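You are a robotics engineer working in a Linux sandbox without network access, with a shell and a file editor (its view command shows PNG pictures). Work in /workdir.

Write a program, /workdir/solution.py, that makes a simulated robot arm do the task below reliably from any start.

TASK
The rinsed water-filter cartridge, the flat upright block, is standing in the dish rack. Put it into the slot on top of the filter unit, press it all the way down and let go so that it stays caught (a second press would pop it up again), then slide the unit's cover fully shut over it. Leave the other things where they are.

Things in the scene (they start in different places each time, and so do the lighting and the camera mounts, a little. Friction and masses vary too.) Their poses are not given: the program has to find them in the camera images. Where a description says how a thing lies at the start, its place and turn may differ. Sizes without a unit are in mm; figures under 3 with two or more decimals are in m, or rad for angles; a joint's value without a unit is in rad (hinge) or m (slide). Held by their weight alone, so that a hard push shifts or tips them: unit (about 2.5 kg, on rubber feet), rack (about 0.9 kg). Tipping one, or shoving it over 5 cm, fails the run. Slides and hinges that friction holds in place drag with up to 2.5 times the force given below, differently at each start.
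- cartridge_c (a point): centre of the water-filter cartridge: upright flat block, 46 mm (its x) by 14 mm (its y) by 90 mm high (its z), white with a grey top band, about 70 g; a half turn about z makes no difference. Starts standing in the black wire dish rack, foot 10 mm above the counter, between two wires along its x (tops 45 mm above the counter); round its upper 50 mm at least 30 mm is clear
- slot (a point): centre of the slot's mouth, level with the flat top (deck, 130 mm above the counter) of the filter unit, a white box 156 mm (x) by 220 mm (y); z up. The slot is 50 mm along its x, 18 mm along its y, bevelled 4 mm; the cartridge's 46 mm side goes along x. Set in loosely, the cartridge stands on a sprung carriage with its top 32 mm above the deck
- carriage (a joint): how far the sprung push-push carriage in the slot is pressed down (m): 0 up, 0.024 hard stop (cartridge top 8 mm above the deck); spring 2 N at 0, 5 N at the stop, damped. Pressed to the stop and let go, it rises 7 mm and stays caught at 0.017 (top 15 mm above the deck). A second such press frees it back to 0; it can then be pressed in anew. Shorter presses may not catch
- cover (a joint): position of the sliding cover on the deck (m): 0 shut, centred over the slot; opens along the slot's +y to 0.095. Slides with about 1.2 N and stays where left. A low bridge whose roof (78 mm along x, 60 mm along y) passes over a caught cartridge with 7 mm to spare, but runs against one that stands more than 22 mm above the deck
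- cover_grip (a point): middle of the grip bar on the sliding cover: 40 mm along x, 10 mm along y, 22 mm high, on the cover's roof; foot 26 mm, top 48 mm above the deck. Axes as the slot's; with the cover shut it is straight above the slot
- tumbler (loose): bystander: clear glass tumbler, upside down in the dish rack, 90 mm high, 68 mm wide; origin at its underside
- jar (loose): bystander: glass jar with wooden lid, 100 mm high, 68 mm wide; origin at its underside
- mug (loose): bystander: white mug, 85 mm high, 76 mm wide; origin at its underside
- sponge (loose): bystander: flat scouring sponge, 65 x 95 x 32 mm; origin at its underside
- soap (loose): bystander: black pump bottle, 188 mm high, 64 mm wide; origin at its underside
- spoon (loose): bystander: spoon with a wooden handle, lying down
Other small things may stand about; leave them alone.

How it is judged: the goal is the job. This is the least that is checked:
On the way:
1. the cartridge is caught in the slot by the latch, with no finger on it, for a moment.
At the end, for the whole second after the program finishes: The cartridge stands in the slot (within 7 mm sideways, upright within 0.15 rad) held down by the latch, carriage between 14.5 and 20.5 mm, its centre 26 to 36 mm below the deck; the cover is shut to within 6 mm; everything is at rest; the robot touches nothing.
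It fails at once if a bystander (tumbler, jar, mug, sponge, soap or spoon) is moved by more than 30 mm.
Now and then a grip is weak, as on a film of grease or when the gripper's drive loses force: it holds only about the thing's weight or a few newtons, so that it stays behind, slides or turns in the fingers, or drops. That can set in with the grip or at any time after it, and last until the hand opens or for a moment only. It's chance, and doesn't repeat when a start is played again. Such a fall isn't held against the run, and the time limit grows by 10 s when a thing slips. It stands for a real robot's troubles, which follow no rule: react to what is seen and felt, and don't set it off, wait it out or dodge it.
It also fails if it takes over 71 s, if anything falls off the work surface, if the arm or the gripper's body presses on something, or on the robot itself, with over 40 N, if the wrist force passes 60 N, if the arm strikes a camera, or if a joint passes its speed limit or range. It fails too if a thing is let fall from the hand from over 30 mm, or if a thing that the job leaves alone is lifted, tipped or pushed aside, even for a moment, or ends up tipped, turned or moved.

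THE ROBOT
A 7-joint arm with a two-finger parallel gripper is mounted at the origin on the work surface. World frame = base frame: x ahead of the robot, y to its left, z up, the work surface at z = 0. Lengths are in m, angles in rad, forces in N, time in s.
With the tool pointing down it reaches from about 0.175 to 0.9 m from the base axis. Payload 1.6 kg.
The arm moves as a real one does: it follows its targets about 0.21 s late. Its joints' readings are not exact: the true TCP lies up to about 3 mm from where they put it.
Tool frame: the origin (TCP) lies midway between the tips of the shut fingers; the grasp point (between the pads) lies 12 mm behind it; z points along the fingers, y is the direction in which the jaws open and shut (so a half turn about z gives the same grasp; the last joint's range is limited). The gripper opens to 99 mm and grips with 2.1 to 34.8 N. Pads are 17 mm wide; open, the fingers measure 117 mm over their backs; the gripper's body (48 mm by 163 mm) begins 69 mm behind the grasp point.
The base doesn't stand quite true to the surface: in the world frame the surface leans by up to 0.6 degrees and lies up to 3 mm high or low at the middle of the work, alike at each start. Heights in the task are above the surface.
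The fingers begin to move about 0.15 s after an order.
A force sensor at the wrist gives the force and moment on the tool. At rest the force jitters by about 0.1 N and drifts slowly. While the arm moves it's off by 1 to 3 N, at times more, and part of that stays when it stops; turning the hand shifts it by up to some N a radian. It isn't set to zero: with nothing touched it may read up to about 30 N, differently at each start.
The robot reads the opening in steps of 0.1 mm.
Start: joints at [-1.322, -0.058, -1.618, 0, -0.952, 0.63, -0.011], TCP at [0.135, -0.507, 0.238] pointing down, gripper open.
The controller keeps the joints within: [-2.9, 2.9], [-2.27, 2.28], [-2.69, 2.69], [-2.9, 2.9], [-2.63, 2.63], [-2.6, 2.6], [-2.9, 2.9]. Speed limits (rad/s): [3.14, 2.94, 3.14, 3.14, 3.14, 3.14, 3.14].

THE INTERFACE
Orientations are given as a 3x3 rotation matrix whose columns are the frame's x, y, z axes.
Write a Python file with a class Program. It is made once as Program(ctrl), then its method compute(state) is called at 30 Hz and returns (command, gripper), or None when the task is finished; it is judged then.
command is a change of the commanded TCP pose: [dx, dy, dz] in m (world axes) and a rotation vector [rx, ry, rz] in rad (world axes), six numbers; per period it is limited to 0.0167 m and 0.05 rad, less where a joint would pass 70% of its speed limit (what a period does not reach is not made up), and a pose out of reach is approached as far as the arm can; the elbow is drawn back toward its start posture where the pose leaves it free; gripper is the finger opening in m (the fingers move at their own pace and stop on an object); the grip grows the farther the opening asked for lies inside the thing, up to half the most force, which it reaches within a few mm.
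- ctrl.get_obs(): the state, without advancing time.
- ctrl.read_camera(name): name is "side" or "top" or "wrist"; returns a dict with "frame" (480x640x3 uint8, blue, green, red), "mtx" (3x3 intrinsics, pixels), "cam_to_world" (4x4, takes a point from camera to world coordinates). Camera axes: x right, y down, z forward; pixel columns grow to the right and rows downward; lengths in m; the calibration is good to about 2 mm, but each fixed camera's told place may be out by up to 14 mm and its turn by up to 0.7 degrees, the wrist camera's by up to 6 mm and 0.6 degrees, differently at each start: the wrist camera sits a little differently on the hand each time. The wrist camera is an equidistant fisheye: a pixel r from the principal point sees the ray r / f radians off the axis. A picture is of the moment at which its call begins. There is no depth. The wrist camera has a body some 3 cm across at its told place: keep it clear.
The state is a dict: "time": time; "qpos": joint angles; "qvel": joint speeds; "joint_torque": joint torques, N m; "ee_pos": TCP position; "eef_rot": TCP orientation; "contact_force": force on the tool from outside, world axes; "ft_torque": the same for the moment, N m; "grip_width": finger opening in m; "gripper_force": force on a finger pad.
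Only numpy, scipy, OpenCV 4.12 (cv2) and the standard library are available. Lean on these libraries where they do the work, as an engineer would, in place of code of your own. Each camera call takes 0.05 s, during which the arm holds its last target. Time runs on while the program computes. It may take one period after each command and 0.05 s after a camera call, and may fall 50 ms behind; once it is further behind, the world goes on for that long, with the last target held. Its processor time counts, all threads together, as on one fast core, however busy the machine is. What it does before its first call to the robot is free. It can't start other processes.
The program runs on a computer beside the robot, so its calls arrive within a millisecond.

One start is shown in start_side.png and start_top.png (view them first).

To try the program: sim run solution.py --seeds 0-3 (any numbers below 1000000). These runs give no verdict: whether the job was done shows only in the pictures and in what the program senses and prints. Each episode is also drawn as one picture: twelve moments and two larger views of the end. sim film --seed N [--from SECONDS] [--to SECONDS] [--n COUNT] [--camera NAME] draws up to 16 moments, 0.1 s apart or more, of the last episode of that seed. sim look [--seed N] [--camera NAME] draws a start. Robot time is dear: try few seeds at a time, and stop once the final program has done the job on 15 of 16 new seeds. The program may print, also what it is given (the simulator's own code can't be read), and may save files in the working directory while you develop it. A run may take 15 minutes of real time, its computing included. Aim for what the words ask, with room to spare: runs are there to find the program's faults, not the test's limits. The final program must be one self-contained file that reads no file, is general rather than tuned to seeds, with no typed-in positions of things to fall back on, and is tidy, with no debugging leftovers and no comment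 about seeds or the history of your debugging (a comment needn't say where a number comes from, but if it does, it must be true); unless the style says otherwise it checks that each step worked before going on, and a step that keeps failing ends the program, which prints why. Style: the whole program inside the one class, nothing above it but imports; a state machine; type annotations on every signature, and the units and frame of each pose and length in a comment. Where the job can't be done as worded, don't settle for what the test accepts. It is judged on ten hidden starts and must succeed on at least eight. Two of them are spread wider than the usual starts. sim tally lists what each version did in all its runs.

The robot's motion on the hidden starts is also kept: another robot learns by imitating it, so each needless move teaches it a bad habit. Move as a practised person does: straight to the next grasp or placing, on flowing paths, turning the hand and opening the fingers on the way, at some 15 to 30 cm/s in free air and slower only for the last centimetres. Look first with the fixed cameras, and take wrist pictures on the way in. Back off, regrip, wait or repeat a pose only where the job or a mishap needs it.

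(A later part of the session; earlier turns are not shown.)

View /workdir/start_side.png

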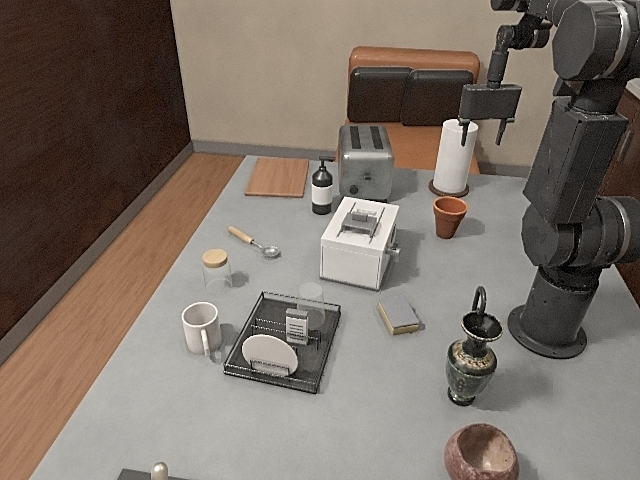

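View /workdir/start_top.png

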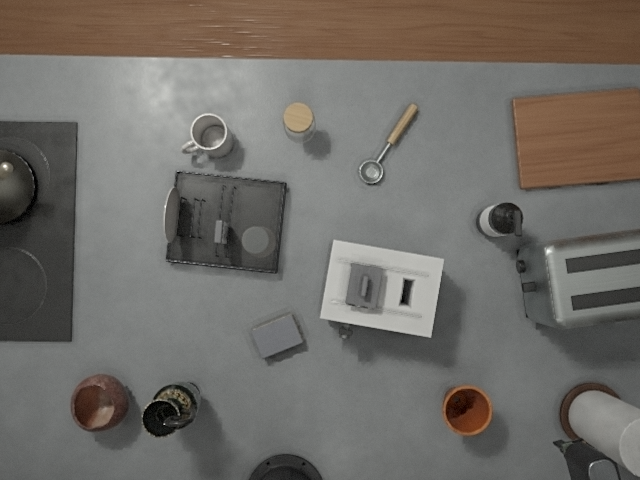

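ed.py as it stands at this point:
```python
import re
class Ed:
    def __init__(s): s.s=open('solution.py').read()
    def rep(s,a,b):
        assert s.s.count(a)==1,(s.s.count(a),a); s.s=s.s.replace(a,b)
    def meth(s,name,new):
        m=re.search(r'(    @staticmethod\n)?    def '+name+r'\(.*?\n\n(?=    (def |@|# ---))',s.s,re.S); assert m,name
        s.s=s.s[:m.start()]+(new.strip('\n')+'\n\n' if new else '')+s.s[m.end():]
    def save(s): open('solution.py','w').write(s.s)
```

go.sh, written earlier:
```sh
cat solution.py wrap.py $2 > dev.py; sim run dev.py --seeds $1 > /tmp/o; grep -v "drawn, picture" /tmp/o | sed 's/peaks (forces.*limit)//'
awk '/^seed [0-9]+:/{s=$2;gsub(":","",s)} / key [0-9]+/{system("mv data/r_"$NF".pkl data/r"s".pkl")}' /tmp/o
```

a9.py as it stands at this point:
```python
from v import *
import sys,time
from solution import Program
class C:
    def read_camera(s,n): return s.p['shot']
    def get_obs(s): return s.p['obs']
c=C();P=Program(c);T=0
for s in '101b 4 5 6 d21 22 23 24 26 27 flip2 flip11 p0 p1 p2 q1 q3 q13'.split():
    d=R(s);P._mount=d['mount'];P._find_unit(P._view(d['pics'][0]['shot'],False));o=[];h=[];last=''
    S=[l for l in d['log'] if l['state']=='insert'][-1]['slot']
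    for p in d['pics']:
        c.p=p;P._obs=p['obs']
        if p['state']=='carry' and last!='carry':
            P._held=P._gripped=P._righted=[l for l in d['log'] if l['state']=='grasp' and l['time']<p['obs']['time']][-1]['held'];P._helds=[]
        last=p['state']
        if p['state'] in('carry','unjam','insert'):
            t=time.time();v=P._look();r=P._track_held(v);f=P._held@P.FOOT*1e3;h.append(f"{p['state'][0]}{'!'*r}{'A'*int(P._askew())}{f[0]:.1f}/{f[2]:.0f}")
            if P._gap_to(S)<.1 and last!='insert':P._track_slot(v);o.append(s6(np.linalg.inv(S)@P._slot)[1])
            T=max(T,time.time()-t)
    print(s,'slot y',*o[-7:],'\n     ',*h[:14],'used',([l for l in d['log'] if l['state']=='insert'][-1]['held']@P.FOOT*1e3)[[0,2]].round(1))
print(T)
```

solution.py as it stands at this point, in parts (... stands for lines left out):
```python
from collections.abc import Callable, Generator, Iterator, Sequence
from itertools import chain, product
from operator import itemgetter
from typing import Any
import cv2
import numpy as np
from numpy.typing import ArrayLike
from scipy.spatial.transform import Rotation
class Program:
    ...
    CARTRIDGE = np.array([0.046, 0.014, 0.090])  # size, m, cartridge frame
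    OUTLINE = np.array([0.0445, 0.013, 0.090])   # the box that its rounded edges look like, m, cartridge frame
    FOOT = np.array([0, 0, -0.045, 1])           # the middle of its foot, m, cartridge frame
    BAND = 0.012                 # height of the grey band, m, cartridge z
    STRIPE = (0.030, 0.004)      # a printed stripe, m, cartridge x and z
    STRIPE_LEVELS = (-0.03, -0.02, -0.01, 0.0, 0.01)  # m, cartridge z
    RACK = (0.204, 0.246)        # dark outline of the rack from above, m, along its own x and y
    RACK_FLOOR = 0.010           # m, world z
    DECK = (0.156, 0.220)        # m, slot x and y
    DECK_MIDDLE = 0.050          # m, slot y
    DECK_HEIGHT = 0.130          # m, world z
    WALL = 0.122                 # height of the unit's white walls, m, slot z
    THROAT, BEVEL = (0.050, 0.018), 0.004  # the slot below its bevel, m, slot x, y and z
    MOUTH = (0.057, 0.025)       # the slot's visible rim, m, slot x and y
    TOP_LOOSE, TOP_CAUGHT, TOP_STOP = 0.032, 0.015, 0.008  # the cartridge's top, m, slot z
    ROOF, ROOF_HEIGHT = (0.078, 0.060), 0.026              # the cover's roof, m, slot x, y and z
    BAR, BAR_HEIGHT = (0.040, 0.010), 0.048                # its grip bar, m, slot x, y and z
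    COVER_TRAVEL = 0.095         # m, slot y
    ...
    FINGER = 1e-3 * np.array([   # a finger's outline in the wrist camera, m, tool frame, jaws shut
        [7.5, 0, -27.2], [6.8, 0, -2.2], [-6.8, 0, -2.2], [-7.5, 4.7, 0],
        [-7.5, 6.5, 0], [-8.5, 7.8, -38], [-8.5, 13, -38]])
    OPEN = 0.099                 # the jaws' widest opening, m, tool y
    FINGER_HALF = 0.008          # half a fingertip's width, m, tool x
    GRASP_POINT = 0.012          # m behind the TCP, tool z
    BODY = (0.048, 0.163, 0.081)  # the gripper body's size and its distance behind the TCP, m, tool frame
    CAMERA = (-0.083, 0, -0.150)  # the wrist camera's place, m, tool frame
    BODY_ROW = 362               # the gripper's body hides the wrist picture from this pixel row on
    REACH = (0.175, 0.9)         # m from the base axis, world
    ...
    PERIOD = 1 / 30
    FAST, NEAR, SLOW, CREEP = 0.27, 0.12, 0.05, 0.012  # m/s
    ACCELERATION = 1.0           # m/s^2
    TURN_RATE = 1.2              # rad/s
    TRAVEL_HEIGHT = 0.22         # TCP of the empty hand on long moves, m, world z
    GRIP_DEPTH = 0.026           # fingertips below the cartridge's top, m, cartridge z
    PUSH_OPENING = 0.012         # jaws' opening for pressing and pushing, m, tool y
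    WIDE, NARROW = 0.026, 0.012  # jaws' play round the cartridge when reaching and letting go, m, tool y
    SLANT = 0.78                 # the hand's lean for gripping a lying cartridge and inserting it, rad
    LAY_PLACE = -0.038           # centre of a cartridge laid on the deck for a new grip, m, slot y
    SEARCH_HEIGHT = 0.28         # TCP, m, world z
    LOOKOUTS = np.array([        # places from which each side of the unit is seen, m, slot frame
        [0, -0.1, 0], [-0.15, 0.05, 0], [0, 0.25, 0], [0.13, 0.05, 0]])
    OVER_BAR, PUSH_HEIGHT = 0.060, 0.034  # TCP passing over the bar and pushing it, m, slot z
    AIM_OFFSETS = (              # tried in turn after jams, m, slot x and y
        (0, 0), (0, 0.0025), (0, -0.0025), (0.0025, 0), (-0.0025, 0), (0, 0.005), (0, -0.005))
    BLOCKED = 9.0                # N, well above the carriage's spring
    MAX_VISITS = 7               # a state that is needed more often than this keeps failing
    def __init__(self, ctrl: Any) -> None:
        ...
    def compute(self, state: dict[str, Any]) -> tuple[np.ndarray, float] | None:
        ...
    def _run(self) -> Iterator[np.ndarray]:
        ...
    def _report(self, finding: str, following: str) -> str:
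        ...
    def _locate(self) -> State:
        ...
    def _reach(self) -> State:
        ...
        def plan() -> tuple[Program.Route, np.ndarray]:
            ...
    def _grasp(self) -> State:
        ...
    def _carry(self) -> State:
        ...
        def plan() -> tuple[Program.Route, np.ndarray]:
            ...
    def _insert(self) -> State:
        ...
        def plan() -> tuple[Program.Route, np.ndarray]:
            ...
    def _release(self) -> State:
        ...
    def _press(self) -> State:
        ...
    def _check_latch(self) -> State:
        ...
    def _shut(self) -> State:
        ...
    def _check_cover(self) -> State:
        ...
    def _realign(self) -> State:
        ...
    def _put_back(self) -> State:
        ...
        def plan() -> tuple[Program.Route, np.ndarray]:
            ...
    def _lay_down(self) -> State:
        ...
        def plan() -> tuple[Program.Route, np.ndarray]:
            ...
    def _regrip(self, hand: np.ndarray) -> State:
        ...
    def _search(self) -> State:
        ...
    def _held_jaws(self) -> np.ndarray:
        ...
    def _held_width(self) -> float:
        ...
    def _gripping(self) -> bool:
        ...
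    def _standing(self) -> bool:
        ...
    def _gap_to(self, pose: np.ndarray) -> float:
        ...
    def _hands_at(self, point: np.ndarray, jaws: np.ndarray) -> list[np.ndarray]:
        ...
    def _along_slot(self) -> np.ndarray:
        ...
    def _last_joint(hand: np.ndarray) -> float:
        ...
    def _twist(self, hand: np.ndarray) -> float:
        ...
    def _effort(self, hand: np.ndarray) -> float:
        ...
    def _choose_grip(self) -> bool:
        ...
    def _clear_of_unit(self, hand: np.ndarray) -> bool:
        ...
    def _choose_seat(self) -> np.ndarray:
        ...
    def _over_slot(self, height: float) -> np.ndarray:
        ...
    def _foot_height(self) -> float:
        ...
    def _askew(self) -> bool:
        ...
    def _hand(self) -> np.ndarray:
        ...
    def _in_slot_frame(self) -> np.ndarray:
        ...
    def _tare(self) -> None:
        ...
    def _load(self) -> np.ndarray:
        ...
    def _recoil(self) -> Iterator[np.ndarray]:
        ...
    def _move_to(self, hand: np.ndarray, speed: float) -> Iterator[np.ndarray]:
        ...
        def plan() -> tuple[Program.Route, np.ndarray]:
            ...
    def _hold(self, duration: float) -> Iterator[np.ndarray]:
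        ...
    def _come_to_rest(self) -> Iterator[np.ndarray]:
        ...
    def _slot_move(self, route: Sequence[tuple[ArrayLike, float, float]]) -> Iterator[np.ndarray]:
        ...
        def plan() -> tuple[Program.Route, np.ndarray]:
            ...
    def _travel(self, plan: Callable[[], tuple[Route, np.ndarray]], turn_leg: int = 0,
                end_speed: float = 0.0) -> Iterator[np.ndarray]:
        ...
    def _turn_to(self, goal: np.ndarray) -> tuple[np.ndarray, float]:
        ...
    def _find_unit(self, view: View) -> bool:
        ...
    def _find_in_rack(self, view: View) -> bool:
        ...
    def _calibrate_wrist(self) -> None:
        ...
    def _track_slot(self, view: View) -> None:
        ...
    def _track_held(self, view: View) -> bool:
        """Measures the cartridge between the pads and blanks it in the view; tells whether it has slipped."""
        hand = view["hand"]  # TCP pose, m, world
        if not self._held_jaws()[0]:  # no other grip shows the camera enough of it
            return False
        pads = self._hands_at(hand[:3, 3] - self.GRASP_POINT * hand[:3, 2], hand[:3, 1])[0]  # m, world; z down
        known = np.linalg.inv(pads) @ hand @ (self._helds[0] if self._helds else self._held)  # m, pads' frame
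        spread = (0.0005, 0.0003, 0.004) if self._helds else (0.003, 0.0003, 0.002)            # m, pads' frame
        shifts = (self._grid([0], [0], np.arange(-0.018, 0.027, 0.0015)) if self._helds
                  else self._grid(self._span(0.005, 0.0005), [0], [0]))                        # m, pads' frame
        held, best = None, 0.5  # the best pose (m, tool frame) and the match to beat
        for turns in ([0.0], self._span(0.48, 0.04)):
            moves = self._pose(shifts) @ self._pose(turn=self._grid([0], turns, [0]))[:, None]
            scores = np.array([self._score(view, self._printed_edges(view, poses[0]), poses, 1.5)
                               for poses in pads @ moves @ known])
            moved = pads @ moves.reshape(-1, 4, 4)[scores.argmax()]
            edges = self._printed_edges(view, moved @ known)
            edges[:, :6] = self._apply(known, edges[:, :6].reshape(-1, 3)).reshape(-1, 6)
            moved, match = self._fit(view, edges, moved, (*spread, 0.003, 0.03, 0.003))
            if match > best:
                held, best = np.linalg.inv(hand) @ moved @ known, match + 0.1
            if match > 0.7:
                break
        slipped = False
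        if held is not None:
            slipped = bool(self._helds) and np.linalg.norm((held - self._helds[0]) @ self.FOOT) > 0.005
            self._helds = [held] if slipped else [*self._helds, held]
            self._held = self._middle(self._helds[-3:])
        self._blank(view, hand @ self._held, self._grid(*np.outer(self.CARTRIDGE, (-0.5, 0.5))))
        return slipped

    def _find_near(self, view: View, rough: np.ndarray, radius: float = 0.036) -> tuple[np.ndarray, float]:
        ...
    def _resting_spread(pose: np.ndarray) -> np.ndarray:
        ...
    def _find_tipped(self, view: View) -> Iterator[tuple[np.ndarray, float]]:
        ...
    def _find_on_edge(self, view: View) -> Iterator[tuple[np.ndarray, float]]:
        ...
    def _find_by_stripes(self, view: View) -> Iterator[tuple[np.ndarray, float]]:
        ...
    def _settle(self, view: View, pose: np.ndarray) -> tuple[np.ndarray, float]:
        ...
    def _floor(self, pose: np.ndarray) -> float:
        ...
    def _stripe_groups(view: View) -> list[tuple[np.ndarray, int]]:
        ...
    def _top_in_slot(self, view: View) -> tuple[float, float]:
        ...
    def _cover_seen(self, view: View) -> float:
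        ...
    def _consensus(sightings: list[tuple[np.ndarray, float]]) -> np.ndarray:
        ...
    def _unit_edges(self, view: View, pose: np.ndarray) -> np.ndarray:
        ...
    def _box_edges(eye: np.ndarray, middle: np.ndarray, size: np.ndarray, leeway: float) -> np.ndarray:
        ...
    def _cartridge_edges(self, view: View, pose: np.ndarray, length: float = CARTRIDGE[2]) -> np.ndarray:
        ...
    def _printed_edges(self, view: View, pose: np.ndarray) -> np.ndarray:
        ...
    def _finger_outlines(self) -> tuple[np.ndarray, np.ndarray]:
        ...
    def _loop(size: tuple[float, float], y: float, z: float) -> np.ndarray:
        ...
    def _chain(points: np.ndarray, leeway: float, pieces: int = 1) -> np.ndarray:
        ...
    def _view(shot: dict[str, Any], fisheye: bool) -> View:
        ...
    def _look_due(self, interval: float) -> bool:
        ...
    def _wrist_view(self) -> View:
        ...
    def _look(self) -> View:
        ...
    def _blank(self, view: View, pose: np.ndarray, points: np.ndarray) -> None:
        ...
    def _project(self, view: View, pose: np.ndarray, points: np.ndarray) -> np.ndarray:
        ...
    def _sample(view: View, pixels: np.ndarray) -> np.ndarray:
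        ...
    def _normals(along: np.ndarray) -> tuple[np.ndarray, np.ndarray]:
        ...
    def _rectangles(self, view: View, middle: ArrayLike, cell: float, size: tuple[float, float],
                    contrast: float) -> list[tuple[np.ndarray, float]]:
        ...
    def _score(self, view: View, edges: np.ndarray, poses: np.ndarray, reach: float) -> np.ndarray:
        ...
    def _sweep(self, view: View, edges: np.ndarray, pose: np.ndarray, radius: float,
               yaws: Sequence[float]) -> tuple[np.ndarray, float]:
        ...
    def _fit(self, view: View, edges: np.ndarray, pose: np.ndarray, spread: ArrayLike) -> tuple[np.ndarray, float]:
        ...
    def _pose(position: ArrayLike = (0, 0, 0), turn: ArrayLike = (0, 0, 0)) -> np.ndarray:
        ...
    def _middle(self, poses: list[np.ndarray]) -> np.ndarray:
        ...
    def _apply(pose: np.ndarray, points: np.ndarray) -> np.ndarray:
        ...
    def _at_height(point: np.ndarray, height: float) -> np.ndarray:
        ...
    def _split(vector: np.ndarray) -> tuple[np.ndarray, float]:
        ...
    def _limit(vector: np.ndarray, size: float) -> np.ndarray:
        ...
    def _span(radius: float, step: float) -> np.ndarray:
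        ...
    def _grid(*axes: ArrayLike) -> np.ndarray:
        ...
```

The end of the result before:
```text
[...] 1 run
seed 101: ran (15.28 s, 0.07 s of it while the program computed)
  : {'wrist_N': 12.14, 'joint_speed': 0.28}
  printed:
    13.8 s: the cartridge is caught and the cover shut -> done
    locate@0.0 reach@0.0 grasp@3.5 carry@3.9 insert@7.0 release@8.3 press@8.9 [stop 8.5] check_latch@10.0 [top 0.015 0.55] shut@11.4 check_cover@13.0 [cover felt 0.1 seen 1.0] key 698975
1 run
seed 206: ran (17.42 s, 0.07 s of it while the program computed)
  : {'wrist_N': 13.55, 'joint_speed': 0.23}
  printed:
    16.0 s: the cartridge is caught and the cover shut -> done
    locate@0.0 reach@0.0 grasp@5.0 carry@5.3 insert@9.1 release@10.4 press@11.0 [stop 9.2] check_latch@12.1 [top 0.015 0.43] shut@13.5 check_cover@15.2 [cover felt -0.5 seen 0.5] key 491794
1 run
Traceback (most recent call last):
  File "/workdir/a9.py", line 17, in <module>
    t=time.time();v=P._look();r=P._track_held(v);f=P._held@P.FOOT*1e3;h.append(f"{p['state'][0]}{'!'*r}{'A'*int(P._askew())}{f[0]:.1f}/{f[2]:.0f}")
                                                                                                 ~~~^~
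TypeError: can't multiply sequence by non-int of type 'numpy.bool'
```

```bash
cd /workdir; python3 - <<'E'
from ed import Ed
e=Ed()
e.rep("slipped = bool(self._helds) and np.linalg.norm((held - self._helds[0]) @ self.FOOT) > 0.005","slipped = bool(self._helds and np.linalg.norm((held - self._helds[0]) @ self.FOOT) > 0.005)")
e.save()
E
python3 a9.py | cut -c1-170 | head -12; cat > tilt.py <<'E'
W=Program
class Program(W):
    n=0
    def _carry(s):
        s._righted=s._pose(turn=(0,.15,0))@s._righted
        return (yield from super()._carry())
    def _insert(s):
        s.n+=1
        if s.n==1: s._slot=s._slot@s._pose((0,.005,0))
        return (yield from super()._insert())
E
sh go.sh 24 tilt.py; awk 'length>120{print FNR": "$0}' solution.py; grep -n -i "seed\|debug\|lambda\|_slot_seen" solution.py; sed -n 13,20p solution.py
```

```text
101b slot y 1.9 1.7 1.5 1.4 0.6 
      c0.1/64 c0.0/64 c0.0/64 c0.1/64 c0.2/68 c0.2/68 c0.2/68 c0.1/68 c0.1/68 c0.1/69 c0.3/69 c0.3/69 used [ 0.3 68.9]
4 slot y -1.3 -0.7 -0.2 0.1 
      c-0.1/63 c-0.4/62 c-0.2/62 c-0.2/62 c-0.1/62 c-0.1/62 c-0.1/62 c-0.2/62 c-0.1/62 c0.1/62 c0.2/62 c0.3/62 i0.2/62 used [ 0.3 62.4]
5 slot y -500.6 -500.6 -500.6 -500.6 
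      c-0.5/63 c-0.7/63 c-0.7/63 c-0.7/63 c-0.6/63 c-0.5/64 c-0.5/64 c-0.5/63 c-0.5/63 c-0.3/63 c-0.3/63 c0.0/63 c-0.4/63 i-0.4/63 used [-0.4 62.9]
6 slot y -0.9 -0.8 -0.8 -0.0 
      c-0.3/63 c-0.1/63 c-0.1/63 c-0.1/63 c-0.1/63 c-0.0/63 c-0.1/63 c0.1/63 c-0.2/63 c-0.0/63 c-0.0/63 c0.0/63 i-0.3/63 used [ 0.  63.1]
d21 slot y -1.3 -1.3 -0.6 0.3 0.5 0.9 0.9 
      c0.1/63 c0.2/62 c0.2/62 c0.2/62 c0.2/62 c0.2/62 c0.3/62 c0.3/62 c49.4/50 c49.4/50 c49.4/50 cA24.0/65 cA24.1/65 c!51.8/46 used [53.9 48.2]
22 slot y -485.6 -485.6 -485.6 -485.6 
      c-0.4/62 c-0.8/62 c-0.9/62 c-0.3/63 c-0.4/63 c-0.5/63 c-0.3/63 c0.2/64 c0.5/64 c0.4/64 c-0.1/63 c-0.2/63 c-0.2/63 c-0.2/63 used [-0.  62.9]
seed 24: ran (19.68 s, 0.08 s of it while the program computed)
  : {'wrist_N': 19.81, 'joint_speed': 0.28}
  printed:
    7.1 s: the cartridge has turned in the fingers -> realign
    9.9 s: the cartridge sticks -> realign
    18.2 s: the cartridge is caught and the cover shut -> done
    locate@0.0 reach@0.0 grasp@3.3 carry@3.7 realign@7.1 insert@9.3 realign@9.9 insert@11.3 release@12.6 press@13.1 [stop 8.4] check_latch@14.4 [top 0.015 0.53] shut@15.7 check_cover@17.4 [cover felt -0.1 seen 0.5] key 140820
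1 run
    """Puts the filter cartridge into its slot, latches it and shuts the cover.

    A state machine: locate -> reach -> grasp -> carry -> insert -> release -> press ->
    check_latch -> shut -> check_cover -> done. Mishaps lead through realign, put_back, search
    or lay_down. Each state is a generator that yields one arm command per period and returns
    the name of the next state.

    Lengths are in m, angles in rad, forces in N and times in s. A pose is a 4x4 matrix,
```

```bash
cd /workdir; sed -i "s/d=R(s);P._mount/P._slots=[];d=R(s);P._mount/" a9.py; python3 a9.py | grep slot; md5sum solution.py; f(){ sim run solution.py --seeds $1 | grep -v drawn | sed 's/peaks (forces.*limit)//' | grep -v printed:; }; f 300-307; f 308-315; sim tally | tail -4
```

```text
101b slot y 1.9 1.7 1.5 1.4 0.6 
4 slot y -1.3 -0.7 -0.2 0.1 
5 slot y 0.9 0.5 0.1 0.1 
6 slot y -0.9 -0.8 -0.8 -0.0 
d21 slot y -1.3 -1.3 -0.6 0.3 0.5 0.9 0.9 
22 slot y 0.0 -0.4 -0.4 -0.4 
23 slot y -2.1 -2.2 -1.8 -0.5 0.3 0.2 0.4 
24 slot y -0.3 -0.4 -0.6 -0.7 
26 slot y -3.9 -1.1 -0.3 0.3 
27 slot y 1.2 1.3 1.2 1.3 1.2 1.1 0.7 
flip2 slot y -0.8 -0.5 -0.2 -0.2 -0.1 -0.1 
flip11 slot y -1.8 -1.0 -0.6 -0.1 
p0 slot y 0.0 0.2 0.2 
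p1 slot y 0.7 0.4 0.4 
p2 slot y -0.9 -0.8 -0.7 0.4 
q1 slot y 0.0 -0.3 -0.3 -0.5 
q3 slot y -0.2 -0.3 -0.3 -0.4 
q13 slot y -1.5 -1.3 -1.1 -0.8 -0.8 
18c916852cb415714b85aab58d1bf00a  solution.py
seed 300: ran (15.07 s, 0.08 s of it while the program computed)
  : {'wrist_N': 16.44, 'joint_speed': 0.24}
    13.8 s: the cartridge is caught and the cover shut -> done
seed 301: ran (15.37 s, 0.08 s of it while the program computed)
  : {'wrist_N': 12.77, 'joint_speed': 0.38}
    14.1 s: the cartridge is caught and the cover shut -> done
seed 302: ran (14.9 s, 0.07 s of it while the program computed)
  : {'wrist_N': 12.4, 'joint_speed': 0.18}
    13.6 s: the cartridge is caught and the cover shut -> done
seed 303: ran (14.67 s, 0.07 s of it while the program computed)
  : {'wrist_N': 14.53, 'joint_speed': 0.36}
    13.4 s: the cartridge is caught and the cover shut -> done
seed 304: ran (17.52 s, 0.07 s of it while the program computed)
  : {'wrist_N': 12.39, 'joint_speed': 0.28}
    16.2 s: the cartridge is caught and the cover shut -> done
seed 305: ran (15.36 s, 0.07 s of it while the program computed)
  : {'wrist_N': 12.44, 'joint_speed': 0.25}
    14.1 s: the cartridge is caught and the cover shut -> done
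seed 306: ran (14.96 s, 0.07 s of it while the program computed)
  : {'wrist_N': 13.97, 'joint_speed': 0.29}
    13.7 s: the cartridge is caught and the cover shut -> done
seed 307: ran (16.52 s, 0.07 s of it while the program computed)
  : {'wrist_N': 14.11, 'joint_speed': 0.26}
    15.2 s: the cartridge is caught and the cover shut -> done
8 run
seed 308: ran (14.64 s, 0.07 s of it while the program computed)
  : {'wrist_N': 14.22, 'joint_speed': 0.21}
    13.3 s: the cartridge is caught and the cover shut -> done
seed 309: ran (14.87 s, 0.08 s of it while the program computed)
  : {'wrist_N': 12.2, 'joint_speed': 0.22}
    13.6 s: the cartridge is caught and the cover shut -> done
seed 310: ran (16.46 s, 0.11 s of it while the program computed)
  : {'wrist_N': 13.53, 'joint_speed': 0.25}
    15.2 s: the cartridge is caught and the cover shut -> done
seed 311: ran (16.37 s, 0.11 s of it while the program computed)
  : {'wrist_N': 15.28, 'joint_speed': 0.25}
    15.1 s: the cartridge is caught and the cover shut -> done
seed 312: ran (15.87 s, 0.07 s of it while the program computed)
  : {'wrist_N': 12.39, 'joint_speed': 0.29}
    14.6 s: the cartridge is caught and the cover shut -> done
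seed 313: ran (16.52 s, 0.07 s of it while the program computed)
  : {'wrist_N': 13.91, 'joint_speed': 0.3}
    15.2 s: the cartridge is caught and the cover shut -> done
seed 314: ran (17.77 s, 0.07 s of it while the program computed)
  : {'wrist_N': 11.91, 'joint_speed': 0.22}
    4.4 s: the cartridge slides in the fingers -> put_back
    4.7 s: the cartridge slipped out -> search
    16.5 s: the cartridge is caught and the cover shut -> done
seed 315: ran (16.01 s, 0.09 s of it while the program computed)
  : {'wrist_N': 12.43, 'joint_speed': 0.21}
    14.7 s: the cartridge is caught and the cover shut -> done
8 run
version 22, dev.py: 1 runs, on seeds 101; peak wrist force 13 N, highest fall 0 mm, largest shift of a thing to be left alone 0 mm
version 23, dev.py: 3 runs, on seeds 101,206; peak wrist force 14 N, highest fall 0 mm, largest shift of a thing to be left alone 0 mm
version 24, dev.py: 1 runs, on seeds 24; peak wrist force 20 N, highest fall 0 mm, largest shift of a thing to be left alone 0 mm
version 25, solution.py as it stands: 16 runs, on seeds 300-315; peak wrist force 16 N, highest fall 0 mm, largest shift of a thing to be left alone 0 mm
```

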